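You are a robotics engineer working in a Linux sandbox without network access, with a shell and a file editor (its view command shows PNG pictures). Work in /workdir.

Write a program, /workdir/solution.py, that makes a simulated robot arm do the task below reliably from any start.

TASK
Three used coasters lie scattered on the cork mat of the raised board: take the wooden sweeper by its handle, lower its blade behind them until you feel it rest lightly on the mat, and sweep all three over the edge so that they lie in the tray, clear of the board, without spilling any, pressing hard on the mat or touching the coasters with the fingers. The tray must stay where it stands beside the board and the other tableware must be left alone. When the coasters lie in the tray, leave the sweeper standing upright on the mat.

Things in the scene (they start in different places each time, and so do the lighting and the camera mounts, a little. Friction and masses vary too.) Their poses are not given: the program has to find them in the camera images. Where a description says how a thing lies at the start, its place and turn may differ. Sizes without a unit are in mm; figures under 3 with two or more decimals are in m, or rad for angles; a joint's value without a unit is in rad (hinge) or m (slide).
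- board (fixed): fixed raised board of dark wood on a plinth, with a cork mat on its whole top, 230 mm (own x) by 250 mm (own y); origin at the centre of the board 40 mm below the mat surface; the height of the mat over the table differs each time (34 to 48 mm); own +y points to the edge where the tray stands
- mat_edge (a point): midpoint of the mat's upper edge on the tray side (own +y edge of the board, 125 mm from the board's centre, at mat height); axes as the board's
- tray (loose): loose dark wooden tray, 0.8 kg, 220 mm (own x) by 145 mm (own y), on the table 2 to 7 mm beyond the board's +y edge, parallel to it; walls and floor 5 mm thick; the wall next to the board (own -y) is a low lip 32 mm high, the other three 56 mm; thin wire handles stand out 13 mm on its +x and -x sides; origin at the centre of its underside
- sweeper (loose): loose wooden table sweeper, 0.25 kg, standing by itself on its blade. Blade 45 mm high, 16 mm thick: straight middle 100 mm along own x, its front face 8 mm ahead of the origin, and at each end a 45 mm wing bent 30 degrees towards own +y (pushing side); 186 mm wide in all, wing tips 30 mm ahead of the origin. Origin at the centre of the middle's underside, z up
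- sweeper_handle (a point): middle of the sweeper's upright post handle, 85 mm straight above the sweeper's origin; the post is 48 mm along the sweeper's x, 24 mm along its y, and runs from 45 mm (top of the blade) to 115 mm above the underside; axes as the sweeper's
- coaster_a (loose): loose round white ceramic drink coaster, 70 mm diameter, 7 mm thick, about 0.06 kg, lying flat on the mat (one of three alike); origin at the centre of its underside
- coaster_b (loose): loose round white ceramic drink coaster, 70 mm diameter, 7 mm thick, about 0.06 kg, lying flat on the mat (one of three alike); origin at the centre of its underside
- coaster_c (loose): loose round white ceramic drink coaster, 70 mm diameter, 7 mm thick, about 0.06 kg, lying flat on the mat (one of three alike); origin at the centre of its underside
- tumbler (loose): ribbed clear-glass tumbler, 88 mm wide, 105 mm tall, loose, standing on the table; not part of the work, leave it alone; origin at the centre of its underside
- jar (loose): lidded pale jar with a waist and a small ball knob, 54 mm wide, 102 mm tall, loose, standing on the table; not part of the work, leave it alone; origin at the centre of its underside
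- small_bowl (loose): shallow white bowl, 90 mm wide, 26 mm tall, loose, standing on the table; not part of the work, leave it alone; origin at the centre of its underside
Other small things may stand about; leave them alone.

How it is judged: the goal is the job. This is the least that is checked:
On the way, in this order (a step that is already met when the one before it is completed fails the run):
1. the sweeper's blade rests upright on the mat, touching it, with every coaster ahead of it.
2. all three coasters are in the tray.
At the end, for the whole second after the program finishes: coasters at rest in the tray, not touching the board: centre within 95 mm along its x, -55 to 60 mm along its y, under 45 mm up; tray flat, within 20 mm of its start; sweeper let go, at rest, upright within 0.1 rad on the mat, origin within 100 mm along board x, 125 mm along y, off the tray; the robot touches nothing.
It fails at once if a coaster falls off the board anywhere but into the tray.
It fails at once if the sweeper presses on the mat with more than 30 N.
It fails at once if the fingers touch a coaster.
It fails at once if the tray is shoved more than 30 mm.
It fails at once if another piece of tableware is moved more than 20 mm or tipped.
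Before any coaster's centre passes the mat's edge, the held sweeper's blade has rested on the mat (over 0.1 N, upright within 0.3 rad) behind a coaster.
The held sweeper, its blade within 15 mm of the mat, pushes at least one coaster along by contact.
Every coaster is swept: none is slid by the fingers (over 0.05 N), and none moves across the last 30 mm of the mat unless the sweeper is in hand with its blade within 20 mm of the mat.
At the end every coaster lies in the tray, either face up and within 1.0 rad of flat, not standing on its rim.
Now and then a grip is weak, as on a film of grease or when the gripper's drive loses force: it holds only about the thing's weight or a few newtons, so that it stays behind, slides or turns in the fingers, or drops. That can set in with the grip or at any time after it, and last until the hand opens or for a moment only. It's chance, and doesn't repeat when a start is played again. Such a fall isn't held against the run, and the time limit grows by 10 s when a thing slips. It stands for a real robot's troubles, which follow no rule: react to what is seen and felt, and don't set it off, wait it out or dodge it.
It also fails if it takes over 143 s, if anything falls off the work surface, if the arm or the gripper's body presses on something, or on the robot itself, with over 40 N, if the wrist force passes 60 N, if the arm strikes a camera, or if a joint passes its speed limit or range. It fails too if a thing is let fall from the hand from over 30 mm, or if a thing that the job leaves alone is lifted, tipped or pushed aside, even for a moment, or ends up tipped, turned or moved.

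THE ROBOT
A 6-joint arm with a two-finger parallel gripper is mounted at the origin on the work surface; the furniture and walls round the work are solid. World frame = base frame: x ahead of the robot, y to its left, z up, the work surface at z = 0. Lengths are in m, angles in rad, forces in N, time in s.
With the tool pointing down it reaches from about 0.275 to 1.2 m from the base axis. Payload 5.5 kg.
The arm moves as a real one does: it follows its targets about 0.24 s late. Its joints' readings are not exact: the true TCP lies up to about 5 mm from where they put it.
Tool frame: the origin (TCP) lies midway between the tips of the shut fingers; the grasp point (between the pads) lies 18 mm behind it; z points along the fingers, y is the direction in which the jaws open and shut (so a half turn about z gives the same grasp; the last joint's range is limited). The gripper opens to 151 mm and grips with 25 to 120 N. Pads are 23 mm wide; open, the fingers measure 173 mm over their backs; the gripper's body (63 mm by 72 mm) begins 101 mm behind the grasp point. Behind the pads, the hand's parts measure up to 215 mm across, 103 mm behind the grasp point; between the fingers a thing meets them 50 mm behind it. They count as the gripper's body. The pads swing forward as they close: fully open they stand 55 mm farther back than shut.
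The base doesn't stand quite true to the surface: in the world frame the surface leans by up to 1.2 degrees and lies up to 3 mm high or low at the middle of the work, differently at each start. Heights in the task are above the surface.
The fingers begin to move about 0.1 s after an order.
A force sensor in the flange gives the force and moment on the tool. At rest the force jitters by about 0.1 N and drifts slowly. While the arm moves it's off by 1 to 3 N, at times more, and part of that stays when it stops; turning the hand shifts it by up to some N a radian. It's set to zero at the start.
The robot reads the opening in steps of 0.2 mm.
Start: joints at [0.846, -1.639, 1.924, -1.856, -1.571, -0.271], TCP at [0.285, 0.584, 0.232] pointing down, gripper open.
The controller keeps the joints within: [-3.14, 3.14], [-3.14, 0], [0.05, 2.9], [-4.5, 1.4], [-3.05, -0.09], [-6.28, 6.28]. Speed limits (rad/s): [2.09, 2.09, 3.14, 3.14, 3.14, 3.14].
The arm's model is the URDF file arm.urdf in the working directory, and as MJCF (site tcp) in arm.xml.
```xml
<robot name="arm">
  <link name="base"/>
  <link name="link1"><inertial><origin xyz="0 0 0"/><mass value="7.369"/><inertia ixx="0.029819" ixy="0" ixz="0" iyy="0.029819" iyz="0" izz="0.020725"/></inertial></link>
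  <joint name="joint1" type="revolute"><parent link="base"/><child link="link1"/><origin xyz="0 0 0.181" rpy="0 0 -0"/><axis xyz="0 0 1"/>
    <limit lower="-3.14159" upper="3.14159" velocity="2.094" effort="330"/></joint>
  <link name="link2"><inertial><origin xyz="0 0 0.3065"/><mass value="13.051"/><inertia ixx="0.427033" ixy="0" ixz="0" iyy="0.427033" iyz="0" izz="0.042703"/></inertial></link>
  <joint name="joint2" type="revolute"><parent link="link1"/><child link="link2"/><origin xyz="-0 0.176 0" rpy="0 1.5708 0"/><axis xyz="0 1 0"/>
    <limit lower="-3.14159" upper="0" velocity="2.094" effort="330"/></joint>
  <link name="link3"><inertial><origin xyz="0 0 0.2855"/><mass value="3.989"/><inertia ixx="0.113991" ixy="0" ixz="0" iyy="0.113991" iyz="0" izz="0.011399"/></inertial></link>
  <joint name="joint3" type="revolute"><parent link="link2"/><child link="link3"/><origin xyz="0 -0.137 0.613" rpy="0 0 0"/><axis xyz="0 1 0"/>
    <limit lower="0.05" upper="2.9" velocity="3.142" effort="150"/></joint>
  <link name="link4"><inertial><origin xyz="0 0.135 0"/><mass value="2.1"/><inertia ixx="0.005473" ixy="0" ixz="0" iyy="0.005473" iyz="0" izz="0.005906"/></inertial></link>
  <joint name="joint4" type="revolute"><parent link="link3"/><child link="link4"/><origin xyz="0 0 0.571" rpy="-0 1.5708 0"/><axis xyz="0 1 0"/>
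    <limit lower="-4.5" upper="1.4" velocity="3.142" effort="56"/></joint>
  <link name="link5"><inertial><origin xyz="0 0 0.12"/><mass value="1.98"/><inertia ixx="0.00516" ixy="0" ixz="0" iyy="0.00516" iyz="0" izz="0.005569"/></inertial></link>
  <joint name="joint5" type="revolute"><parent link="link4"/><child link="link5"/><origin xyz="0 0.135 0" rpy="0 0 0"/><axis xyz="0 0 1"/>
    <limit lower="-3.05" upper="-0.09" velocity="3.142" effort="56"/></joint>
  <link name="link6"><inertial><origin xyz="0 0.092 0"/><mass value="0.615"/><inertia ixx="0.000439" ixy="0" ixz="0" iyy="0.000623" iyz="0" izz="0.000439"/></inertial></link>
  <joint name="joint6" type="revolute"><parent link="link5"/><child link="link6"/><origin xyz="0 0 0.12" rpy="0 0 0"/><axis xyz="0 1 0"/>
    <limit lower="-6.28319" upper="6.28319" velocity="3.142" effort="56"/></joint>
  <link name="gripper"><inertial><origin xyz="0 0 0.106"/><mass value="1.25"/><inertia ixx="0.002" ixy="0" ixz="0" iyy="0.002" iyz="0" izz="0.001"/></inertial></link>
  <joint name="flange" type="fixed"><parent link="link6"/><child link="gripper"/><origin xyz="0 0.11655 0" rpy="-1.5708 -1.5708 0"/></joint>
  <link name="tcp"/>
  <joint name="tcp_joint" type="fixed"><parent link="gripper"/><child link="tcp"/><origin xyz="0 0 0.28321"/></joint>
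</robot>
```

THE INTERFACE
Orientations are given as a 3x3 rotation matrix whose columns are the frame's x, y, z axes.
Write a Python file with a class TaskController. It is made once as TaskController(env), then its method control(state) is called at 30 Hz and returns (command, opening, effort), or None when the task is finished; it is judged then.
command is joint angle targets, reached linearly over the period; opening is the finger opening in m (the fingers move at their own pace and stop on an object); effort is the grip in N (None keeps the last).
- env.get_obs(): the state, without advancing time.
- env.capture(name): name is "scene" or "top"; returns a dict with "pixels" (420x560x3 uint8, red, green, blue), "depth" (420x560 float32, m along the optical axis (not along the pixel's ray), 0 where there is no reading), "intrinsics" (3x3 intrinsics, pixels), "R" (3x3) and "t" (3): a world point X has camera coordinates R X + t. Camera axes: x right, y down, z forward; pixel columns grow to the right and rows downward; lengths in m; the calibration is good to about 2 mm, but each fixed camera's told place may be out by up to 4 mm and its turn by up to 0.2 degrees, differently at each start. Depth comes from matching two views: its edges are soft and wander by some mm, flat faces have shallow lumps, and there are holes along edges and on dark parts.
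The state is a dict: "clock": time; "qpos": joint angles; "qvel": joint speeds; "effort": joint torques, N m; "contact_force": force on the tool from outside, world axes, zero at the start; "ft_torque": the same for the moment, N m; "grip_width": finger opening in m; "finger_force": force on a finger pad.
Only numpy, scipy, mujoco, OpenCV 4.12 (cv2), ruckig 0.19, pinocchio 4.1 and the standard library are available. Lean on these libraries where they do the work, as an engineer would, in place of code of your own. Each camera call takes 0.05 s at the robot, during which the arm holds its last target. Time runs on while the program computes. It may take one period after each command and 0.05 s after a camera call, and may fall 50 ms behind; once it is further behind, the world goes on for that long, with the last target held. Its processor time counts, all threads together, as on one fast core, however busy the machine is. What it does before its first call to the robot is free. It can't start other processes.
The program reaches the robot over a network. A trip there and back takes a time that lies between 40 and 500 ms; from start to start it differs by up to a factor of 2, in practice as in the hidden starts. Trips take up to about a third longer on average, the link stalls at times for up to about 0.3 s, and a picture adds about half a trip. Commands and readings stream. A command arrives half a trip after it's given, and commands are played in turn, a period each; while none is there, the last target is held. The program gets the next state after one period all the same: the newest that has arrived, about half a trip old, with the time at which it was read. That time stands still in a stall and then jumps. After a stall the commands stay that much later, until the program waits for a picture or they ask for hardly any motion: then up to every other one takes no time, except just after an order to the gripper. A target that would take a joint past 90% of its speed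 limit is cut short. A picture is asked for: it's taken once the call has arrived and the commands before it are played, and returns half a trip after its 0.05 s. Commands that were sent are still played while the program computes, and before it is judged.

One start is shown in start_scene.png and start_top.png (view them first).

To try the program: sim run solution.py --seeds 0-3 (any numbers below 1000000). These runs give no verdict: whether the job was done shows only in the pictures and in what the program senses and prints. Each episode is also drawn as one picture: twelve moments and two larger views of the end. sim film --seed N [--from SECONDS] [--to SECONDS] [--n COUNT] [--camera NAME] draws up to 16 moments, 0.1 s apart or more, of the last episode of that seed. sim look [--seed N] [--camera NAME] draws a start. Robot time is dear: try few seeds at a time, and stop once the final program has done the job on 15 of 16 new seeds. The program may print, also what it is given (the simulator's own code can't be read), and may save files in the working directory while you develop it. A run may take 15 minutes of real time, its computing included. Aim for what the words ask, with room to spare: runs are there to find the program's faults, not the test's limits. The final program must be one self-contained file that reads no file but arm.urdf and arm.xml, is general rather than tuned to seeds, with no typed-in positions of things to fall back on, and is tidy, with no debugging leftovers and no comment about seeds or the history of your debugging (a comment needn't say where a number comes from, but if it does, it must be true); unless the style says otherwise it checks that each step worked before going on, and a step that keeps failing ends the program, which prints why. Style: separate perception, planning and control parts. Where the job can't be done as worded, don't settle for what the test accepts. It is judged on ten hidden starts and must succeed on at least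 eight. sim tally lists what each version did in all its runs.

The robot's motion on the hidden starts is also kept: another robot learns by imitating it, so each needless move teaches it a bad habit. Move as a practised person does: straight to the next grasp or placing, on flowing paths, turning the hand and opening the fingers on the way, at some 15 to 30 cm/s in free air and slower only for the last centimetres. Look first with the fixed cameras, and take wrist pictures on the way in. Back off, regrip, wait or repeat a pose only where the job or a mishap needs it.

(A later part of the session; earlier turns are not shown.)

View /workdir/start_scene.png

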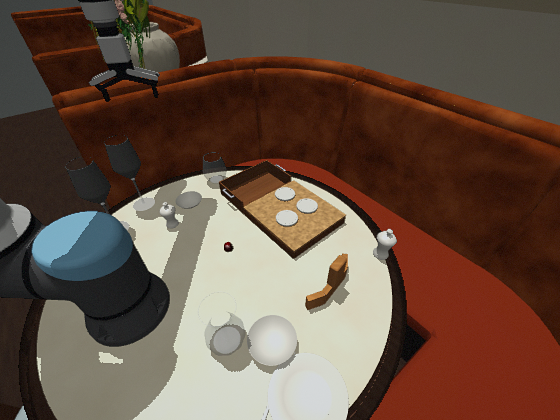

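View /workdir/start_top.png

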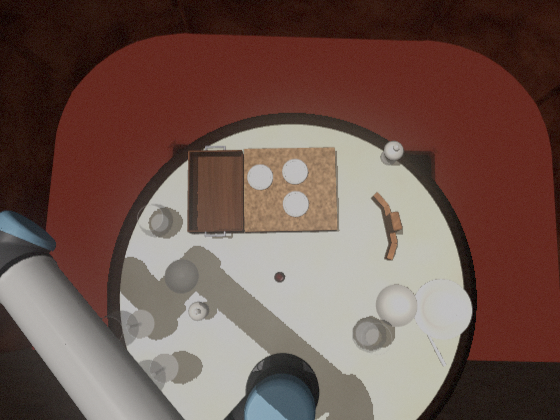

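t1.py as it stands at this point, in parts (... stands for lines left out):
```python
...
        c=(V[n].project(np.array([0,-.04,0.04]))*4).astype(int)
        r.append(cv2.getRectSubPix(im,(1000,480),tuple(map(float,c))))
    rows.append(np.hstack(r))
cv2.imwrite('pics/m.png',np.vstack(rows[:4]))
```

View /workdir/pics/film_10_0.png

View /workdir/pics/film_10_1.png

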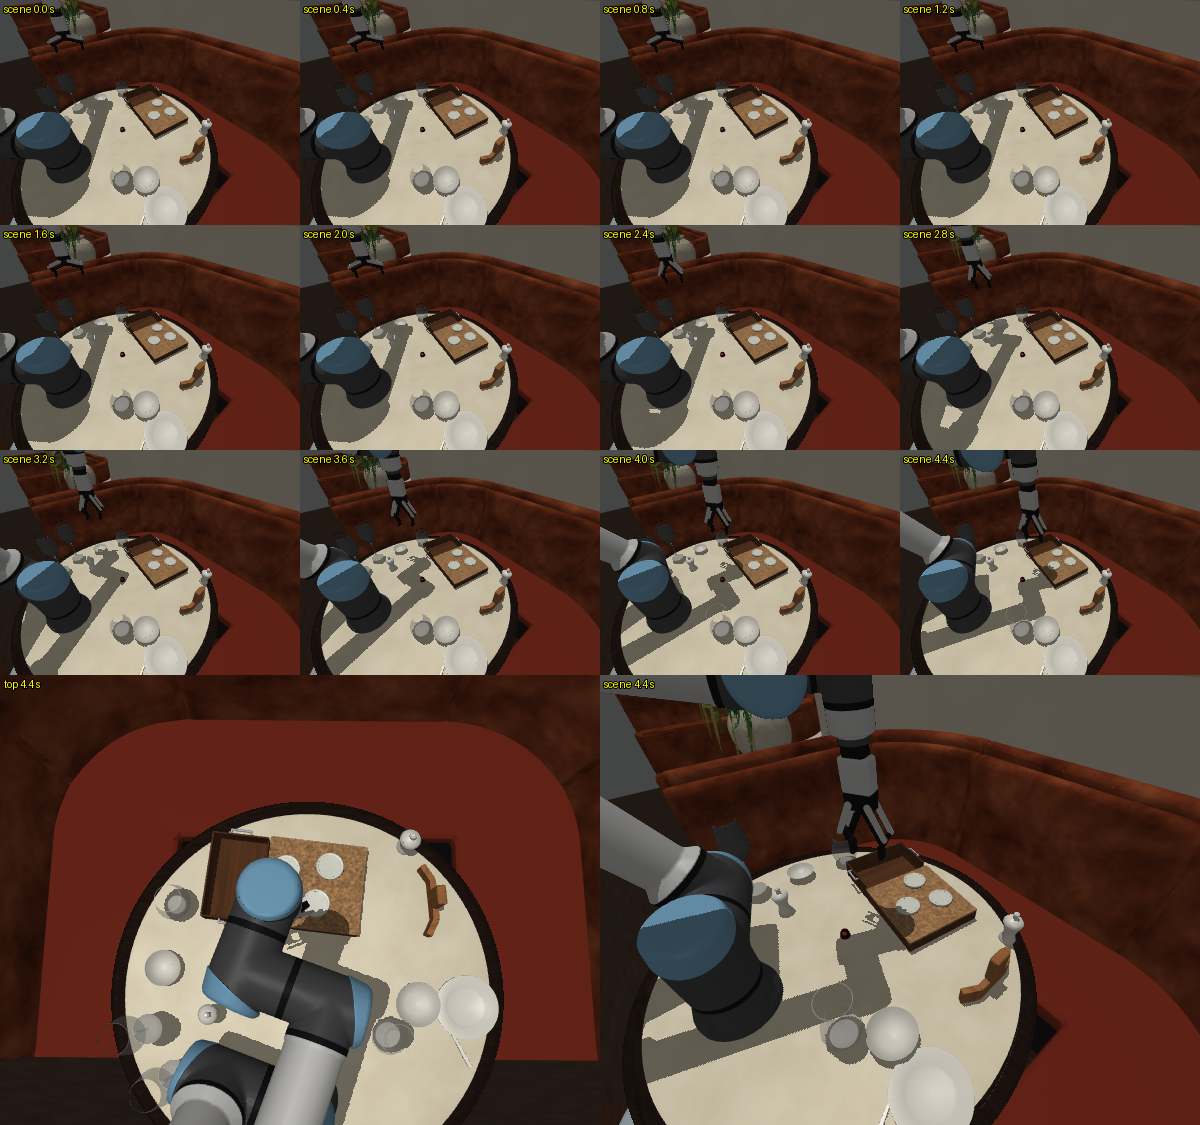

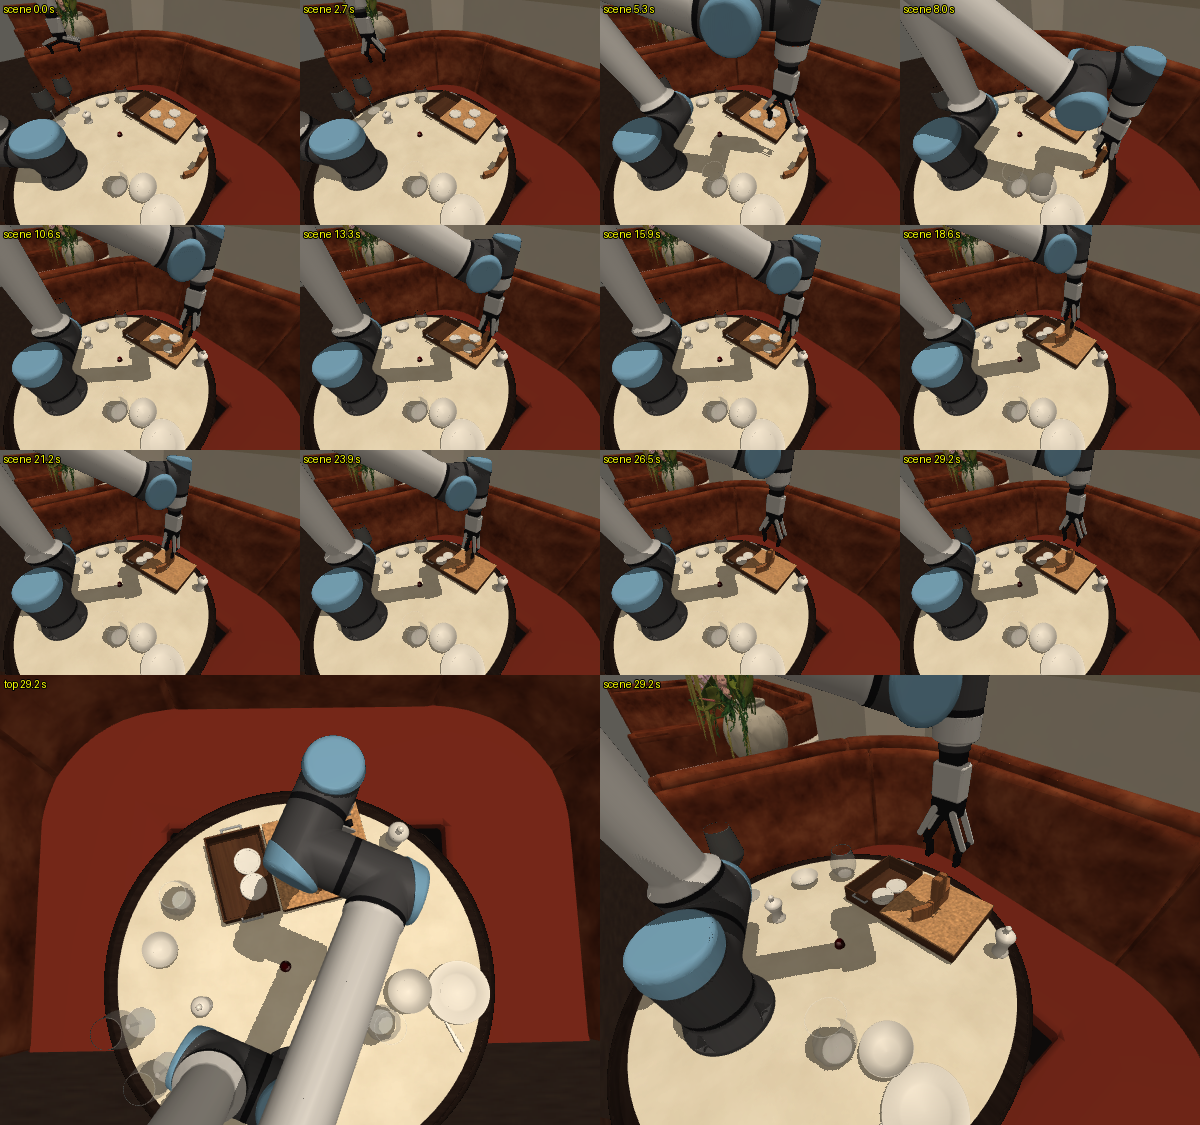

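```bash
cd /workdir; ls data; cat > t3.py <<'E'
import pickle,glob,time
exec(open('solution.py').read())
A=Arm();rows=[]
for i,f in enumerate(sorted(glob.glob('data/g_*.pkl'))):
    D=pickle.load(open(f,'rb'));pics={n:D[n] for n in('top','scene')}
    L=survey(pics);V=L.views(pics)
    out=[]
    for n in V:
        P=transform(L.world_from_work,V[n].points[V[n].valid])
        m=(np.hypot(P[:,0]-.09,P[:,1]-.31)<.065)&(P[:,2]>.15)&(P[:,2]<.22)
        r=np.hypot(*P[m,:2].T);k=np.argsort(r)[:max(1,len(r)//5)]
        out+=[n,m.sum(),P[m][k].mean(0).round(3),r[k].mean().round(4)]
    print(i,np.degrees(L.world_from_work[:2,2]).round(2),*out)
    rows.append(np.hstack([D['top']['pixels'][290:420,80:240,::-1],D['scene']['pixels'][120:250,30:190,::-1]]))
cv2.imwrite('pics/m.png',cv2.resize(np.hstack([np.vstack(rows[:4]),np.vstack(rows[4:])]),None,fx=2.5,fy=2.5,interpolation=cv2.INTER_CUBIC))
log,pics=pickle.load(open(sorted(glob.glob('data/r_*'))[-1],'rb'))
for s,c in log[:-1:4]:
    T=A.forward(s['qpos']);C=A.forward(c[0])
    print(f"{s['clock']:.2f}",s['qpos'][:3].round(2),s['effort'][:3].round(1),(T[:3,3]*1e3).round(1),(C[:3,3]*1e3).round(1),s['contact_force'].round(1),s['ft_torque'].round(2),round(s['grip_width']*1e3,1),round(s['finger_force'],1))
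E
python3 t3.py
```

View /workdir/pics/m.png

```text
g_1799217159.262.pkl
g_1799217159.404.pkl
g_1799217160.173.pkl
g_1799217160.758.pkl
g_1799217164.478.pkl
g_1799217164.579.pkl
g_1799217165.437.pkl
g_1799217167.652.pkl
r_1799217829.839.pkl
0 [-1.15 -0.15] top 263 [0.05  0.269 0.183] 0.2738 scene 682 [0.049 0.267 0.18 ] 0.2715
1 [ 0.97 -0.04] top 295 [0.048 0.275 0.196] 0.2793 scene 581 [0.048 0.275 0.186] 0.2797
2 [-0.27 -0.91] top 271 [0.052 0.268 0.195] 0.2729 scene 615 [0.048 0.27  0.184] 0.2744
3 [ 0.12 -0.69] top 289 [0.052 0.268 0.198] 0.2736 scene 560 [0.049 0.268 0.196] 0.2723
4 [0.84 0.25] top 376 [0.051 0.271 0.197] 0.2755 scene 594 [0.046 0.274 0.184] 0.278
5 [ 0.09 -0.91] top 302 [0.053 0.268 0.191] 0.2731 scene 698 [0.049 0.267 0.192] 0.2712
6 [ 0.77 -0.12] top 242 [0.053 0.267 0.199] 0.272 scene 557 [0.051 0.267 0.193] 0.2722
7 [-0.59 -0.96] top 354 [0.054 0.265 0.198] 0.2704 scene 672 [0.049 0.267 0.186] 0.2717
0.00 [ 0.85 -1.64  1.92] [ -0.8 -39.  -47.4] [285.  584.2 232. ] [285.  583.9 232.1] [0. 0. 0.] [0.01 0.   0.  ] 150.8 0.0
1.53 [ 0.85 -1.64  1.92] [ -0.9 -39.  -47.4] [285.  584.2 232. ] [286.5 577.1 233. ] [-0.2  0.1  0.2] [-0.01 -0.01  0.  ] 150.8 0.0
1.66 [ 0.85 -1.64  1.92] [ -0.9 -39.1 -47.5] [285.  584.2 232. ] [290.7 556.9 235.6] [ 0.3 -0.2 -0.4] [ 0.    0.   -0.01] 150.8 0.0
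1.82 [ 0.85 -1.64  1.92] [ -0.8 -39.1 -47.4] [285.  584.2 232. ] [297.7 523.9 240. ] [-0.1 -0.1 -0.2] [ 0. -0.  0.] 150.8 0.0
1.93 [ 0.85 -1.64  1.92] [ -1.  -39.4 -47.4] [285.  584.2 232. ] [305.4 487.1 244.8] [ 0.1 -0.1 -0.3] [ 0.01 -0.   -0.  ] 150.8 0.0
2.08 [ 0.84 -1.64  1.93] [ -3.6 -42.9 -46.7] [285.3 582.8 232.2] [313.2 450.1 248.7] [ 0.2  1.4 -0.4] [0.11 0.03 0.  ] 138.7 0.0
2.18 [ 0.84 -1.65  1.93] [ -5.5 -44.6 -46.3] [286.2 578.2 232.8] [320.9 413.1 250.8] [-0.2  2.1 -1.1] [0.18 0.05 0.02] 124.3 0.0
2.30 [ 0.82 -1.66  1.94] [ -6.4 -43.7 -46.4] [288.8 566.9 234.3] [328.6 376.  251.2] [ 0.4  2.4 -0.2] [0.21 0.05 0.02] 103.3 0.0
2.49 [ 0.77 -1.71  1.98] [ -4.7 -35.3 -47.2] [296.8 531.9 239.3] [336.4 338.9 249.8] [-0.1  2.1 -0.4] [0.11 0.03 0.02] 70.3 0.0
2.62 [ 0.72 -1.76  2.  ] [ -3.3 -28.6 -47.6] [303.7 501.3 243.5] [344.  301.9 246.7] [0.7 1.1 1.3] [0.05 0.01 0.01] 69.9 0.0
2.75 [ 0.67 -1.81  2.03] [ -2.7 -22.5 -47.7] [311.5 466.  247.4] [351.6 265.  242.8] [-0.   0.1  1.1] [0.02 0.   0.01] 69.9 0.0
2.88 [ 0.6  -1.85  2.06] [ -2.5 -17.3 -48. ] [319.3 429.5 250. ] [359.2 228.1 238.8] [-1.6  0.8  0.5] [0.02 0.   0.01] 69.9 0.0
3.00 [ 0.54 -1.9   2.09] [ -2.4 -13.2 -47.9] [326.2 397.3 251. ] [366.9 191.1 234.8] [-1.9 -0.2 -0.1] [0.   0.01 0.01] 69.9 0.0
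3.15 [ 0.45 -1.94  2.12] [ -2.4  -8.1 -48.3] [334.9 355.6 250.4] [374.5 154.2 230.8] [-0.5  0.3  0.7] [0.   0.01 0.01] 69.9 0.0
3.29 [ 0.36 -1.99  2.15] [ -1.3  -3.9 -48.8] [342.8 317.1 248. ] [382.1 117.3 226.8] [-0.5  0.7 -0.7] [-0. -0. -0.] 69.9 0.0
3.42 [ 0.29 -2.02  2.17] [ -3.   -1.5 -48.9] [349.5 284.5 245. ] [389.7  80.4 222.8] [-0.1  0.8  0.8] [0.03 0.01 0.02] 69.9 0.0
3.54 [ 0.2  -2.05  2.2 ] [ -2.4   1.6 -49. ] [356.5 251.  241.6] [397.4  43.5 218.8] [-2.9 -0.3 -1.4] [0.03 0.01 0.01] 69.9 0.0
3.68 [ 0.1  -2.08  2.22] [ -1.7   4.6 -48.7] [364.6 212.4 237.5] [405.    6.5 214.8] [-1.9  0.  -1.5] [0.03 0.01 0.02] 69.9 0.0
3.81 [ 0.01 -2.1   2.23] [ -1.    6.5 -49.2] [371.7 178.1 233.6] [412.6 -30.4 210.8] [-2.1 -0.3 -0.2] [ 0.02 -0.    0.02] 69.9 0.0
3.95 [-0.09 -2.11  2.25] [ -0.2   7.9 -49.3] [379.8 139.2 229.3] [420.2 -67.3 206.8] [-3.6 -0.7 -2.2] [ 0.03 -0.    0.01] 69.9 0.0
4.08 [-0.18 -2.12  2.26] [  0.3   8.6 -49.2] [387.  104.8 225.5] [ 427.8 -104.2  202.8] [-2.3  0.6 -0.5] [ 0.03 -0.    0.01] 69.9 0.0
4.21 [-0.27 -2.12  2.26] [  0.9   8.5 -49.2] [394.6  68.1 221.4] [ 435.5 -141.2  198.8] [-1.8 -0.8 -0.5] [ 0.03 -0.    0.01] 69.9 0.0
4.35 [-0.37 -2.11  2.27] [  1.4   7.3 -49.1] [402.7  29.  217.2] [ 443.1 -178.1  194.8] [-2.4 -0.3  0.6] [0.04 0.   0.02] 69.9 0.0
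4.48 [-0.45 -2.09  2.27] [  1.6   5.7 -49. ] [410.2  -7.8 213.3] [ 450.7 -215.   190.8] [-2.5  0.1  0.5] [ 0.04 -0.02  0.  ] 69.9 0.0
4.61 [-0.52 -2.07  2.26] [  1.9   3.6 -48.7] [417.3 -42.3 209.6] [ 458.3 -251.9  186.8] [-2.2 -0.5  1. ] [ 0.04 -0.03  0.01] 69.9 0.0
4.72 [-0.58 -2.04  2.26] [  1.8   1.  -48.7] [423.9 -74.5 206.2] [ 466.  -288.8  182.8] [-2.7 -0.6  0.6] [ 0.03 -0.01  0.  ] 69.9 0.0
4.88 [-0.65 -2.    2.24] [  1.7  -2.9 -48.4] [ 432.4 -116.1  201.8] [ 473.  -323.2  178.8] [-2.7 -0.2  0.7] [ 0.04 -0.03 -0.01] 69.9 0.0
5.01 [-0.71 -1.96  2.23] [  1.6  -6.9 -48. ] [ 439.9 -153.   197.9] [ 478.3 -349.1  168. ] [-3.9 -0.2  0.5] [ 0.04 -0.02 -0.  ] 69.9 0.0
5.14 [-0.76 -1.92  2.21] [  1.6 -11.1 -47.8] [ 447.4 -189.9  194.1] [ 481.2 -364.9  145.5] [-2.9 -0.6  0.8] [ 0.04 -0.04 -0.  ] 69.9 0.0
5.28 [-0.81 -1.87  2.18] [  1.3 -16.  -47.5] [ 455.3 -229.2  189.9] [ 481.5 -368.8  119.8] [-4.5 -0.8 -0.8] [ 0.04 -0.02 -0.01] 69.9 0.0
5.42 [-0.84 -1.82  2.15] [  2.1 -22.2 -46.7] [ 462.8 -266.   186.1] [ 481.2 -368.8   96.4] [-3.9 -0.9 -1.2] [ 0.01 -0.04 -0.01] 69.9 0.0
5.53 [-0.87 -1.77  2.13] [  3.  -27.  -44.2] [ 468.9 -296.8  182.2] [ 480.9 -368.8   80.7] [-3.2 -0.5  1.1] [-0.05 -0.06  0.  ] 69.9 0.0
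5.69 [-0.9  -1.72  2.1 ] [  3.9 -31.5 -41. ] [ 475.8 -331.8  171.7] [ 480.7 -368.8   68.3] [-4.4 -1.4  0.6] [-0.11 -0.07 -0.01] 69.9 0.0
5.82 [-0.92 -1.68  2.1 ] [  4.5 -37.1 -41.3] [ 479.2 -351.1  155.4] [ 480.6 -368.8   64.1] [-4.7 -1.1  0. ] [-0.16 -0.07 -0.02] 69.9 0.0
5.90 [-0.93 -1.66  2.11] [  3.6 -38.6 -42.1] [ 480.5 -358.9  141.9] [ 480.6 -368.8   64.1] [-5.1 -0.4  0.5] [-0.11 -0.06 -0.01] 69.9 0.0
6.08 [-0.93 -1.62  2.14] [  1.6 -40.9 -44.5] [ 481.2 -366.5  110.8] [ 480.6 -368.8   64.1] [-3.5 -1.2  0.6] [-0.03 -0.07 -0.01] 69.9 0.0
6.21 [-0.94 -1.6   2.16] [  0.9 -40.6 -43.8] [ 481.1 -368.    93.2] [ 480.6 -368.8   64.1] [-4.9 -0.1  0.7] [ 0.01 -0.05 -0.02] 69.9 0.0
6.33 [-0.94 -1.59  2.17] [  0.7 -42.7 -44. ] [ 480.9 -368.5   80.2] [ 480.6 -368.8   64.1] [-4.8 -0.3 -0.7] [ 0.03 -0.05 -0.01] 69.9 0.0
6.47 [-0.94 -1.58  2.18] [  0.7 -42.6 -43.3] [ 480.7 -368.6   70. ] [ 480.6 -368.8   64.1] [-3.5 -0.5 -0.5] [ 0.04 -0.04 -0.01] 69.9 0.0
6.61 [-0.94 -1.57  2.18] [  0.4 -41.  -42. ] [ 480.6 -368.7   66.3] [ 480.6 -368.8   64.1] [-4.  -0.2 -0.2] [ 0.03 -0.04 -0.02] 69.4 0.0
6.75 [-0.94 -1.57  2.18] [  0.3 -40.2 -41.5] [ 480.6 -368.7   64.9] [ 480.6 -368.8   64.1] [-4.1 -0.1  0.4] [ 0.03 -0.05 -0.02] 47.7 0.0
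6.88 [-0.94 -1.57  2.19] [  0.8 -39.6 -40.7] [ 480.6 -368.8   64.4] [ 480.6 -368.8   64.1] [-4.3 -0.3  1.1] [-0.11 -0.05 -0.01] 27.8 0.2
7.02 [-0.94 -1.57  2.19] [  0.5 -35.6 -37.9] [ 480.9 -369.2   64.7] [ 480.6 -368.8   64.1] [-4.9  0.5  8.3] [ 0.47  0.49 -0.03] 22.4 59.7
7.13 [-0.94 -1.57  2.19] [  0.5 -35.3 -37.7] [ 480.9 -369.2   64.7] [ 480.6 -368.8   64.1] [-5.4  0.6  8.9] [ 0.55  0.59 -0.03] 22.4 59.8
7.28 [-0.94 -1.57  2.19] [  0.5 -35.3 -37.7] [ 480.9 -369.2   64.7] [ 480.6 -368.8   66.6] [-5.2  0.6  8.9] [ 0.6   0.64 -0.03] 22.4 59.9
7.42 [-0.94 -1.57  2.19] [  0.4 -35.1 -37.6] [ 480.9 -369.2   64.7] [ 480.9 -368.8   80.5] [-5.9  0.4  8.8] [ 0.6   0.65 -0.02] 22.4 59.9
7.55 [-0.94 -1.57  2.19] [  0.6 -35.1 -37.6] [ 480.9 -369.2   64.7] [ 481.3 -368.   105.7] [-5.5  0.5  9. ] [ 0.61  0.66 -0.02] 22.4 59.9
7.67 [-0.94 -1.57  2.19] [  0.6 -35.2 -37.6] [ 480.9 -369.2   64.7] [ 481.  -359.6  128.1] [-5.6  0.5  9.1] [ 0.61  0.66 -0.03] 22.4 59.9
7.82 [-0.94 -1.57  2.19] [  0.3 -38.8 -39.7] [ 480.8 -369.1   64.8] [ 479.5 -338.6  142. ] [-3.9 -0.2  4.1] [ 0.2  -0.1  -0.02] 22.4 59.3
7.95 [-0.94 -1.58  2.18] [  0.6 -46.4 -45.9] [ 480.4 -368.4   66.8] [ 477.5 -312.3  144.5] [-3.7 -0.7 -3.1] [ 0.05 -0.04 -0.03] 22.4 59.8
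8.08 [-0.94 -1.59  2.17] [  1.2 -46.3 -46.3] [ 480.6 -368.4   77. ] [ 475.3 -285.7  144.6] [-4.8 -0.3 -3.4] [ 0.02 -0.04 -0.01] 22.4 59.8
8.22 [-0.93 -1.61  2.15] [  2.7 -42.9 -43.7] [ 481.  -367.5   95.5] [ 475.3 -259.2  144.6] [-4.3 -0.2 -4.6] [-0.1  -0.04 -0.01] 22.4 59.8
8.35 [-0.93 -1.63  2.14] [  4.6 -40.1 -41.4] [ 481.1 -361.   115.9] [ 484.3 -234.5  144.4] [-5.4 -1.9 -2.3] [-0.2  -0.06 -0.03] 22.4 59.8
8.47 [-0.91 -1.66  2.13] [  3.2 -34.4 -41.5] [ 480.4 -346.8  130.8] [ 502.8 -215.6  144.1] [-3.9 -1.4 -2.3] [-0.13 -0.06 -0.03] 22.4 59.8
8.58 [-0.9  -1.69  2.14] [  1.9 -31.8 -43.7] [ 479.2 -329.4  138.1] [ 526.3 -203.3  143.7] [-4.4 -0.6 -2.4] [-0.05 -0.05 -0.02] 22.4 59.8
8.74 [-0.87 -1.73  2.16] [  1.8 -27.7 -46.1] [ 477.1 -300.2  142.6] [ 550.4 -192.1  143.3] [-4.2 -1.5 -2.7] [ 0.   -0.01 -0.02] 22.4 59.8
8.85 [-0.84 -1.75  2.18] [  2.3 -22.6 -47.5] [ 476.9 -279.3  143.8] [ 574.4 -180.9  142.9] [-4.6 -1.3 -1.9] [ 0.04  0.07 -0.02] 22.4 59.8
9.02 [-0.79 -1.76  2.19] [  0.5 -17.3 -49.5] [ 483.6 -248.4  144.1] [ 592.3 -172.6  142.6] [-5.6 -1.5 -3.2] [ 0.13  0.14 -0.04] 22.4 59.8
9.15 [-0.75 -1.76  2.19] [ -1.5 -19.1 -49.4] [ 497.2 -228.2  144. ] [ 597.7 -170.1  142.6] [-4.8 -0.3 -1.6] [ 0.16  0.11 -0.03] 22.4 59.8
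9.28 [-0.7  -1.74  2.17] [ -1.5 -24.4 -48. ] [ 515.1 -213.6  143.9] [ 597.9 -170.   142.6] [-5.3  0.2 -2.8] [ 0.09  0.05 -0.01] 22.4 59.8
9.41 [-0.66 -1.71  2.15] [ -1.1 -29.5 -47.3] [ 537.1 -200.7  143.7] [ 597.9 -170.   142.6] [-4.8  0.  -3.2] [ 0.05  0.   -0.02] 22.4 59.8
9.56 [-0.61 -1.67  2.12] [ -3.5 -37.  -45.6] [ 562.6 -187.7  143.3] [ 597.9 -170.   142.3] [-3.4  0.  -1.9] [ 0.08 -0.15 -0.03] 22.4 59.8
11.18 [-0.56 -1.62  2.07] [ -0.1 -39.6 -46.5] [ 597.7 -169.9  142.3] [ 597.7 -170.   135.4] [-3.9 -1.  -2.5] [ 0.02 -0.05 -0.02] 22.4 59.8
11.32 [-0.56 -1.62  2.07] [ -0.1 -39.6 -46.5] [ 597.7 -169.9  142.3] [ 597.5 -170.   122.1] [-3.6 -1.2 -2.3] [ 0.03 -0.03 -0.02] 22.4 59.8
11.46 [-0.56 -1.62  2.07] [ -0.1 -39.6 -46.4] [ 597.7 -169.9  142.3] [ 597.4 -170.   112.5] [-4.1 -0.9 -2.2] [ 0.02 -0.05 -0.02] 22.4 59.8
11.59 [-0.56 -1.62  2.07] [ -0.1 -39.2 -46.2] [ 597.7 -169.9  142.3] [ 597.3 -170.   111.6] [-4.1 -1.4 -2.3] [ 0.03 -0.04 -0.02] 22.4 59.8
11.74 [-0.56 -1.62  2.07] [ -0.3 -36.8 -44.5] [ 597.8 -170.   140.4] [ 597.3 -170.   111.6] [-3.6 -1.  -1.7] [ 0.03 -0.03 -0.02] 22.4 59.8
11.84 [-0.56 -1.61  2.08] [ -0.2 -39.  -45.8] [ 597.7 -170.   136.2] [ 597.3 -170.   111.6] [-4.4 -1.8 -1.1] [ 0.02 -0.03 -0.03] 22.4 59.8
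11.97 [-0.56 -1.61  2.09] [ -0.2 -39.2 -45.3] [ 597.6 -170.   128.4] [ 597.3 -170.   111.6] [-3.9 -1.5 -1.5] [ 0.03 -0.06 -0.01] 22.4 59.8
12.12 [-0.56 -1.6   2.1 ] [  0.  -43.3 -47.2] [ 597.2 -169.9  118.8] [ 597.3 -170.   111.6] [-3.4 -0.7 -3. ] [ 0.02 -0.04 -0.01] 22.4 59.8
12.26 [-0.56 -1.6   2.1 ] [  0.  -42.4 -46.3] [ 597.1 -169.8  114.2] [ 597.3 -170.   111.6] [-4.2 -0.  -2.1] [ 0.03 -0.04 -0.01] 22.4 59.8
12.41 [-0.56 -1.59  2.11] [ -0.1 -41.5 -45.6] [ 597.1 -169.8  112.3] [ 597.3 -170.   111.6] [-4.5 -0.8 -1.6] [ 0.02 -0.05 -0.02] 22.4 59.8
12.48 [-0.56 -1.59  2.11] [ -0.  -41.3 -45.4] [ 597.1 -169.8  111.9] [ 597.3 -170.   111.3] [-4.5 -0.7 -1.4] [ 0.02 -0.05 -0.01] 22.4 59.8
12.68 [-0.56 -1.59  2.11] [ -0.2 -41.2 -45.2] [ 597.1 -169.9  111.5] [ 597.3 -170.   111. ] [-4.  -0.3 -1.1] [ 0.03 -0.06 -0.01] 22.4 59.8
12.80 [-0.56 -1.59  2.11] [ -0.1 -41.  -45.3] [ 597.1 -169.9  111.4] [ 597.3 -170.   110.8] [-4.2 -0.3 -1.1] [ 0.02 -0.06 -0.01] 22.4 59.8
12.91 [-0.56 -1.59  2.11] [ -0.1 -41.  -45.1] [ 597.1 -169.9  111.3] [ 597.3 -170.   110.5] [-4.5 -0.4 -1.5] [ 0.03 -0.06 -0.01] 22.4 59.8
13.07 [-0.56 -1.59  2.11] [ -0.1 -41.  -45.1] [ 597.1 -169.9  111.3] [ 597.3 -170.   110.2] [-4.5  0.  -1.1] [ 0.03 -0.06 -0.01] 22.4 59.8
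13.18 [-0.56 -1.59  2.11] [ -0.1 -41.  -45.2] [ 597.1 -169.9  111.2] [ 597.3 -170.   110. ] [-4.5 -0.5 -1.5] [ 0.02 -0.05 -0.01] 22.4 59.8
13.33 [-0.56 -1.59  2.11] [  0.  -40.9 -45.3] [ 597.1 -169.9  110.9] [ 597.3 -170.   109.7] [-4.3 -0.2 -1.2] [ 0.03 -0.05 -0.02] 22.4 59.8
13.46 [-0.56 -1.59  2.11] [ -0.1 -41.1 -45.2] [ 597.1 -169.9  110.6] [ 597.3 -170.   109.4] [-3.9 -0.3 -1.2] [ 0.02 -0.06 -0.  ] 22.4 59.8
13.55 [-0.56 -1.59  2.11] [ -0.  -40.9 -45.2] [ 597.1 -169.9  110.5] [ 597.3 -170.   109.2] [-4.  -0.3 -1.3] [ 0.03 -0.05 -0.01] 22.4 59.8
13.74 [-0.56 -1.59  2.11] [ -0.  -41.  -45.2] [ 597.1 -169.8  110.1] [ 597.3 -170.   108.9] [-3.8 -0.5 -1.2] [ 0.03 -0.06 -0.02] 22.4 59.8
13.87 [-0.56 -1.59  2.11] [ -0.1 -41.2 -45.1] [ 597.1 -169.8  109.8] [ 597.3 -170.   108.6] [-3.7  0.1 -1.8] [ 0.03 -0.05 -0.  ] 22.4 59.8
13.97 [-0.56 -1.59  2.11] [ -0.1 -41.1 -45.2] [ 597.1 -169.8  109.6] [ 597.3 -170.   108.4] [-3.6 -0.5 -1.6] [ 0.03 -0.04 -0.01] 22.4 59.8
14.13 [-0.56 -1.59  2.11] [ -0.1 -41.  -45.1] [ 597.1 -169.8  109.3] [ 597.3 -170.   108.1] [-4.4 -0.  -1.9] [ 0.03 -0.05 -0.  ] 22.4 59.8
14.27 [-0.56 -1.59  2.11] [  0.  -41.1 -45.2] [ 597.1 -169.9  109.1] [ 597.3 -170.   107.8] [-3.9 -0.3 -1.9] [ 0.03 -0.04 -0.  ] 22.4 59.8
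14.39 [-0.56 -1.59  2.11] [ -0.  -41.  -45.1] [ 597.1 -169.9  108.8] [ 597.3 -170.   107.6] [-4.1 -0.3 -2. ] [ 0.02 -0.04 -0.01] 22.4 59.8
14.50 [-0.56 -1.59  2.11] [ -0.1 -41.  -45.1] [ 597.1 -169.9  108.6] [ 597.3 -170.   107.3] [-4.5  0.1 -2.3] [ 0.04 -0.05 -0.  ] 22.4 59.8
14.68 [-0.56 -1.59  2.11] [ -0.3 -40.5 -44.4] [ 597.1 -169.9  108.3] [ 597.3 -170.   107. ] [-3.7  0.1 -1.2] [ 0.14 -0.06 -0.03] 22.4 59.9
14.75 [-0.56 -1.59  2.11] [ -0.1 -39.7 -43.7] [ 597.2 -169.9  108.2] [ 597.3 -170.   106.9] [-4.2 -0.2  0.8] [ 0.19  0.15 -0.01] 22.4 60.2
14.93 [-0.56 -1.59  2.11] [  0.  -37.  -42.1] [ 597.3 -170.   108.1] [ 597.3 -170.   106.9] [-6.5  0.2  5.7] [ 0.41  0.95 -0.  ] 22.4 60.9
15.06 [-0.56 -1.59  2.11] [  0.1 -35.1 -40.7] [ 597.4 -170.1  108. ] [ 597.3 -170.   106.9] [-7.2  0.6  8.6] [0.57 1.38 0.01] 22.4 61.4
15.20 [-0.56 -1.59  2.11] [  0.2 -33.3 -39.4] [ 597.5 -170.2  108. ] [ 597.3 -170.   106.9] [-8.3  0.5 11.9] [0.76 1.77 0.01] 22.4 61.8
15.32 [-0.56 -1.59  2.11] [ -0.  -31.8 -38.2] [ 597.6 -170.3  107.9] [ 597.3 -170.   108.2] [-9.1  1.3 14.5] [0.96 2.13 0.01] 22.4 62.3
15.47 [-0.56 -1.59  2.11] [ -0.1 -30.8 -37.7] [ 597.7 -170.3  107.9] [ 597.3 -170.   108.2] [-9.6  1.  16.6] [1.08 2.34 0.01] 22.4 62.5
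15.53 [-0.56 -1.59  2.11] [ -0.2 -30.4 -37.5] [ 597.7 -170.3  107.9] [ 597.3 -170.   108.2] [-9.9  1.3 16.6] [1.12 2.38 0.01] 22.4 62.6
15.74 [-0.56 -1.59  2.11] [ -0.1 -30.2 -37.4] [ 597.8 -170.3  107.9] [ 597.3 -170.   108.2] [-10.3   1.5  17.5] [1.16 2.51 0.02] 22.4 62.6
15.86 [-0.56 -1.59  2.11] [ -0.4 -34.8 -39.8] [ 597.7 -170.3  108. ] [ 597.3 -170.   108.2] [-6.5  0.8  8.8] [0.72 0.88 0.  ] 22.4 61.5
16.00 [-0.56 -1.59  2.11] [ -0.6 -38.6 -41.7] [ 597.6 -170.1  108.1] [ 597.  -168.7  108.7] [-3.3 -0.3  2. ] [ 0.26 -0.37 -0.01] 22.4 60.5
16.11 [-0.56 -1.59  2.11] [ -0.3 -39.3 -42.8] [ 597.5 -170.   108.2] [ 593.1 -152.1  109.8] [-3.7 -1.2  1. ] [ 0.05 -0.32 -0.02] 22.4 60.3
16.27 [-0.56 -1.59  2.11] [ -0.2 -39.6 -43.1] [ 597.4 -170.   108.2] [ 584.3 -115.1  109.9] [-3.7 -0.8  0.4] [-0.02 -0.23 -0.01] 22.4 60.2
16.40 [-0.56 -1.59  2.11] [ -0.2 -39.8 -43.1] [ 597.3 -170.   108.2] [574.5 -73.6 110.1] [-3.5 -1.1 -0. ] [-0.04 -0.25 -0.03] 22.4 60.2
16.52 [-0.56 -1.59  2.11] [  0.9 -41.1 -43.4] [ 597.3 -169.9  108.2] [564.7 -32.1 110.3] [-4.1 -1.2 -0.7] [-0.14 -0.13 -0.01] 22.4 60.1
16.68 [-0.55 -1.59  2.11] [  6.3 -45.8 -43.1] [ 596.4 -166.7  108.7] [554.9   9.5 110.5] [-4.6 -2.3 -2.2] [-0.23 -0.09 -0.02] 22.4 59.8
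16.78 [-0.54 -1.6   2.12] [  9.7 -46.8 -42.3] [ 594.2 -156.8  109.1] [545.3  50.2 110.7] [-3.8 -3.2 -2.7] [-0.36 -0.11 -0.02] 22.4 59.8
16.93 [-0.5  -1.62  2.14] [  6.1 -41.1 -43.8] [ 588.2 -129.3  109.6] [539.   76.5 110.8] [-1.7 -5.6 -2.5] [-1.56 -0.66 -0.08] 22.4 60.1
17.06 [-0.46 -1.65  2.16] [  3.1 -35.5 -44.9] [580.4 -94.  110. ] [538.4  80.4 126.9] [-4.3 -2.4 -3.2] [-0.36 -0.13 -0.01] 22.2 60.3
17.20 [-0.4  -1.68  2.19] [  1.6 -31.6 -45.5] [571.  -52.1 110.3] [541.3  69.3 144.1] [-4.  -1.2 -3.7] [-0.25 -0.09 -0.01] 22.2 60.5
17.33 [-0.33 -1.7   2.2 ] [  0.3 -28.4 -45.5] [561.6 -11.4 110.5] [549.2  35.9 144.1] [-4.3 -2.3 -4. ] [-0.17 -0.09 -0.02] 22.2 60.6
17.47 [-0.27 -1.72  2.22] [ -7.  -25.  -46.7] [552.2  27.8 110.5] [558.1  -1.7 144. ] [-3.3  0.3 -2.4] [ 0.32  0.02 -0.03] 22.2 61.3
17.58 [-0.22 -1.73  2.22] [-11.9 -28.8 -50.8] [545.3  54.1 111.6] [567.  -39.2 143.8] [-3.9  1.4 -3.8] [ 0.47  0.07 -0.02] 22.2 61.5
17.74 [-0.19 -1.74  2.21] [-13.4 -22.9 -47.7] [540.8  70.8 123.4] [573.3 -66.1 143.7] [-4.7  2.8 -3. ] [ 0.45  0.09 -0.02] 22.2 61.6
17.82 [-0.19 -1.75  2.2 ] [-15.  -18.1 -45.4] [541.3  69.8 131.3] [574.8 -72.4 143.6] [-4.3  2.5 -2.1] [ 0.5   0.09 -0.01] 22.2 61.6
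18.00 [-0.24 -1.75  2.19] [ -7.1 -21.5 -46.5] [547.4  45.6 140.2] [574.8 -72.4 143.6] [-4.3  1.  -1.6] [ 0.25  0.03 -0.01] 22.2 61.6
18.14 [-0.29 -1.74  2.17] [ -2.1 -25.  -47.1] [555.7  12.8 142.5] [574.8 -72.4 143.6] [-3.8  0.  -2.4] [ 0.09 -0.   -0.02] 22.2 61.6
19.82 [-0.43 -1.7   2.14] [ -0.3 -32.  -46.8] [574.6 -72.3 143.4] [574.8 -72.4 142.8] [-4.  -0.8 -2.5] [ 0.03 -0.04 -0.02] 22.2 61.6
19.96 [-0.43 -1.7   2.14] [ -0.2 -32.1 -46.7] [574.6 -72.3 143.4] [574.6 -72.4 133.2] [-4.1 -0.8 -2.4] [ 0.02 -0.04 -0.02] 22.2 61.6
20.08 [-0.43 -1.7   2.14] [ -0.3 -32.1 -46.7] [574.6 -72.3 143.4] [574.4 -72.4 119.9] [-3.8 -1.  -2.4] [ 0.03 -0.04 -0.02] 22.2 61.6
20.23 [-0.43 -1.7   2.14] [ -0.3 -32.2 -46.6] [574.6 -72.3 143.4] [574.3 -72.3 112.4] [-3.7 -0.7 -2.7] [ 0.03 -0.03 -0.02] 22.2 61.6
20.36 [-0.43 -1.7   2.14] [ -0.3 -31.3 -46.1] [574.6 -72.3 143.3] [574.3 -72.3 112. ] [-4.4 -0.7 -2.5] [ 0.02 -0.03 -0.02] 22.2 61.6
20.49 [-0.43 -1.69  2.14] [ -0.5 -29.1 -44.2] [574.7 -72.3 141.2] [574.3 -72.3 112. ] [-3.8 -0.8 -1.6] [ 0.02 -0.04 -0.03] 22.2 61.6
20.62 [-0.43 -1.69  2.15] [ -0.3 -30.7 -45.1] [574.6 -72.4 133.8] [574.3 -72.3 112. ] [-4.4 -2.  -1.8] [ 0.02 -0.04 -0.03] 22.2 61.6
20.73 [-0.43 -1.68  2.16] [ -0.1 -34.3 -46.9] [574.4 -72.3 125.6] [574.3 -72.3 112. ] [-4.3 -0.7 -1.9] [ 0.02 -0.04 -0.02] 22.2 61.6
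20.89 [-0.43 -1.67  2.17] [ -0.1 -35.6 -47. ] [574.1 -72.2 116.9] [574.3 -72.3 112. ] [-4.4 -1.3 -3.2] [ 0.02 -0.03 -0.02] 22.2 61.6
21.02 [-0.43 -1.67  2.17] [ -0.2 -34.5 -46.1] [574.  -72.2 113.7] [574.3 -72.3 112. ] [-3.8 -0.7 -2.3] [ 0.02 -0.04 -0.02] 22.2 61.6
21.13 [-0.43 -1.67  2.18] [ -0.2 -34.  -45.7] [574.  -72.2 112.6] [574.3 -72.3 112. ] [-4.  -0.8 -2.1] [ 0.02 -0.04 -0.02] 22.2 61.6
21.24 [-0.43 -1.67  2.18] [ -0.3 -33.6 -45.5] [574.  -72.2 112.2] [574.3 -72.3 111.7] [-3.3 -1.  -2. ] [ 0.02 -0.05 -0.01] 22.2 61.6
21.42 [-0.43 -1.67  2.18] [ -0.3 -33.6 -45.4] [574.  -72.3 111.9] [574.2 -72.3 111.4] [-3.6 -0.7 -1.8] [ 0.02 -0.03 -0.02] 22.2 61.6
21.56 [-0.43 -1.67  2.18] [ -0.1 -33.6 -45.3] [574.  -72.3 111.8] [574.2 -72.3 111.2] [-3.7 -0.8 -2. ] [ 0.03 -0.04 -0.01] 22.2 61.6
21.68 [-0.43 -1.67  2.18] [ -0.3 -33.5 -45.3] [574.  -72.3 111.8] [574.2 -72.3 110.9] [-3.7 -0.7 -1.7] [ 0.02 -0.04 -0.02] 22.2 61.6
21.82 [-0.43 -1.67  2.18] [ -0.2 -33.5 -45.3] [574.1 -72.3 111.7] [574.2 -72.3 110.6] [-3.3 -0.6 -1.7] [ 0.02 -0.04 -0.01] 22.2 61.6
21.95 [-0.43 -1.67  2.18] [ -0.2 -33.6 -45.4] [574.  -72.3 111.5] [574.2 -72.3 110.4] [-3.7 -0.8 -2.2] [ 0.03 -0.04 -0.02] 22.2 61.6
22.09 [-0.43 -1.67  2.18] [ -0.2 -33.4 -45.4] [574.  -72.3 111.3] [574.2 -72.3 110.1] [-4.  -0.6 -2. ] [ 0.02 -0.04 -0.02] 22.2 61.6
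22.20 [-0.43 -1.67  2.18] [ -0.3 -33.5 -45.4] [574.  -72.3 111.1] [574.2 -72.3 109.8] [-3.9 -1.  -1.6] [ 0.01 -0.03 -0.02] 22.2 61.6
22.36 [-0.43 -1.67  2.18] [ -0.2 -33.6 -45.3] [574.  -72.3 110.8] [574.2 -72.3 109.6] [-3.8 -0.8 -1.7] [ 0.02 -0.04 -0.02] 22.2 61.6
22.48 [-0.43 -1.67  2.18] [ -0.3 -33.7 -45.3] [574.  -72.3 110.5] [574.2 -72.3 109.3] [-3.5 -0.7 -1.9] [ 0.02 -0.04 -0.01] 22.2 61.6
22.61 [-0.43 -1.67  2.18] [ -0.2 -33.6 -45.3] [574.  -72.3 110.3] [574.2 -72.3 109. ] [-3.9 -0.6 -1.5] [ 0.02 -0.04 -0.02] 22.2 61.6
22.73 [-0.43 -1.67  2.18] [ -0.2 -33.6 -45.3] [574.  -72.2 110. ] [574.2 -72.3 108.8] [-4.1 -0.9 -2.1] [ 0.02 -0.04 -0.02] 22.2 61.6
22.89 [-0.43 -1.67  2.18] [ -0.2 -33.6 -45.3] [574.  -72.3 109.7] [574.2 -72.3 108.5] [-3.5 -0.  -1.8] [ 0.02 -0.05 -0.01] 22.2 61.6
23.02 [-0.43 -1.67  2.18] [ -0.3 -33.6 -45.2] [574.  -72.3 109.4] [574.2 -72.3 108.2] [-4.2 -0.5 -1.5] [ 0.03 -0.04 -0.01] 22.2 61.6
23.15 [-0.43 -1.67  2.18] [ -0.4 -33.3 -44.6] [574.  -72.3 109.2] [574.2 -72.3 108. ] [-4.3 -0.2 -0.5] [ 0.07 -0.08 -0.02] 22.2 61.6
23.27 [-0.43 -1.67  2.18] [ -0.3 -32.8 -44. ] [574.1 -72.3 109.1] [574.2 -72.3 107.9] [-3.6 -0.1  0.3] [ 0.15 -0.12 -0.03] 22.2 61.8
23.43 [-0.43 -1.67  2.18] [ -0.5 -32.2 -43.1] [574.3 -72.3 108.9] [574.2 -72.3 107.9] [-3.1  0.3  1.6] [ 0.25 -0.17 -0.05] 22.2 62.0
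23.56 [-0.43 -1.67  2.18] [ -0.7 -31.4 -42.3] [574.4 -72.3 108.7] [574.2 -72.3 107.9] [-2.9  0.5  2.7] [ 0.34 -0.19 -0.06] 22.2 62.2
23.69 [-0.43 -1.67  2.18] [ -0.6 -30.  -41.2] [574.5 -72.4 108.6] [574.2 -72.3 107.9] [-3.7  0.6  5.6] [ 0.4   0.32 -0.06] 22.2 62.6
23.82 [-0.43 -1.67  2.18] [ -0.6 -28.2 -40.2] [574.5 -72.5 108.5] [574.2 -72.3 109.1] [-6.2  0.5  9.7] [ 0.52  1.14 -0.05] 22.2 63.1
23.96 [-0.43 -1.67  2.18] [ -0.4 -27.1 -39.8] [574.5 -72.5 108.5] [574.2 -72.3 109.1] [-6.8  0.5 11. ] [ 0.61  1.62 -0.05] 22.2 63.4
24.07 [-0.43 -1.67  2.18] [ -0.5 -26.6 -39.8] [574.5 -72.5 108.5] [574.2 -72.3 109.1] [-7.2  0.7 11.9] [ 0.65  1.77 -0.05] 22.2 63.5
24.21 [-0.43 -1.67  2.18] [ -0.5 -26.6 -39.7] [574.5 -72.5 108.5] [574.2 -72.3 109.1] [-7.8  0.6 12.2] [ 0.65  1.84 -0.05] 22.2 63.5
24.35 [-0.43 -1.67  2.18] [ -0.7 -31.7 -42.7] [574.4 -72.4 108.7] [574.2 -72.3 109.1] [-3.2  0.1  3.1] [ 0.31 -0.02 -0.06] 22.2 62.2
24.48 [-0.43 -1.67  2.18] [ -0.5 -32.3 -43.6] [574.3 -72.3 108.9] [574.2 -72.3 109.1] [-3.3  0.1  0.6] [ 0.14  0.01 -0.04] 22.2 61.9
24.62 [-0.43 -1.67  2.18] [ -0.3 -32.6 -43.9] [574.2 -72.3 109. ] [574.2 -72.3 109.1] [-3.6 -0.2 -0.1] [ 0.07  0.01 -0.02] 22.2 61.8
24.75 [-0.43 -1.67  2.18] [ -0.3 -32.9 -44.1] [574.2 -72.3 109. ] [574.2 -72.3 109.1] [-3.5  0.1 -0.4] [ 0.05  0.01 -0.01] 22.2 61.8
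24.87 [-0.43 -1.67  2.18] [ -0.3 -32.8 -44.1] [574.1 -72.3 109. ] [574.2 -72.3 109.1] [-3.6 -0.1 -0.3] [ 0.04  0.   -0.01] 22.2 61.8
25.02 [-0.43 -1.67  2.18] [ -0.3 -32.2 -43.7] [574.1 -72.3 109. ] [574.2 -72.3 109.1] [-3.7 -0.5  0.6] [ 0.03 -0.04 -0.  ] 28.7 0.0
25.15 [-0.43 -1.67  2.18] [ -0.2 -32.2 -43.7] [574.2 -72.3 109.1] [574.2 -72.3 111.4] [-3.9 -0.5  0.7] [ 0.03 -0.03 -0.01] 50.0 0.0
25.29 [-0.43 -1.67  2.18] [ -0.2 -32.2 -43.6] [574.2 -72.3 109.1] [574.5 -72.4 125.4] [-3.4 -0.2  0.6] [ 0.03 -0.02 -0.01] 69.7 0.0
25.42 [-0.43 -1.67  2.18] [ -0.2 -32.2 -43.7] [574.2 -72.3 109.1] [574.9 -72.4 150.8] [-4.1 -0.2  0.4] [ 0.03 -0.03 -0.01] 69.9 0.0
25.56 [-0.43 -1.67  2.18] [ -0.3 -32.2 -43.8] [574.2 -72.3 109.1] [575.4 -72.4 177. ] [-3.5 -0.4  0.5] [ 0.03 -0.04 -0.01] 69.9 0.0
25.68 [-0.43 -1.67  2.18] [ -0.1 -33.6 -44.5] [574.2 -72.3 109.3] [575.7 -72.4 194.8] [-3.5 -0.3 -0. ] [ 0.02 -0.04 -0.  ] 69.9 0.0
25.82 [-0.43 -1.67  2.18] [ -0.  -35.7 -46.2] [574.1 -72.3 112.8] [575.7 -72.4 199.1] [-3.8 -0.3 -0.5] [ 0.03 -0.03 -0.01] 69.9 0.0
25.96 [-0.43 -1.68  2.16] [  0.1 -36.1 -47.7] [574.3 -72.3 123.5] [575.7 -72.4 199.1] [-3.3 -0.9 -0.8] [ 0.02 -0.02 -0.01] 69.9 0.0
26.10 [-0.43 -1.7   2.14] [ -0.2 -31.9 -46.4] [575.  -72.5 144. ] [575.7 -72.4 199.1] [-3.  -0.3 -1. ] [ 0.03 -0.02 -0.01] 69.9 0.0
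```

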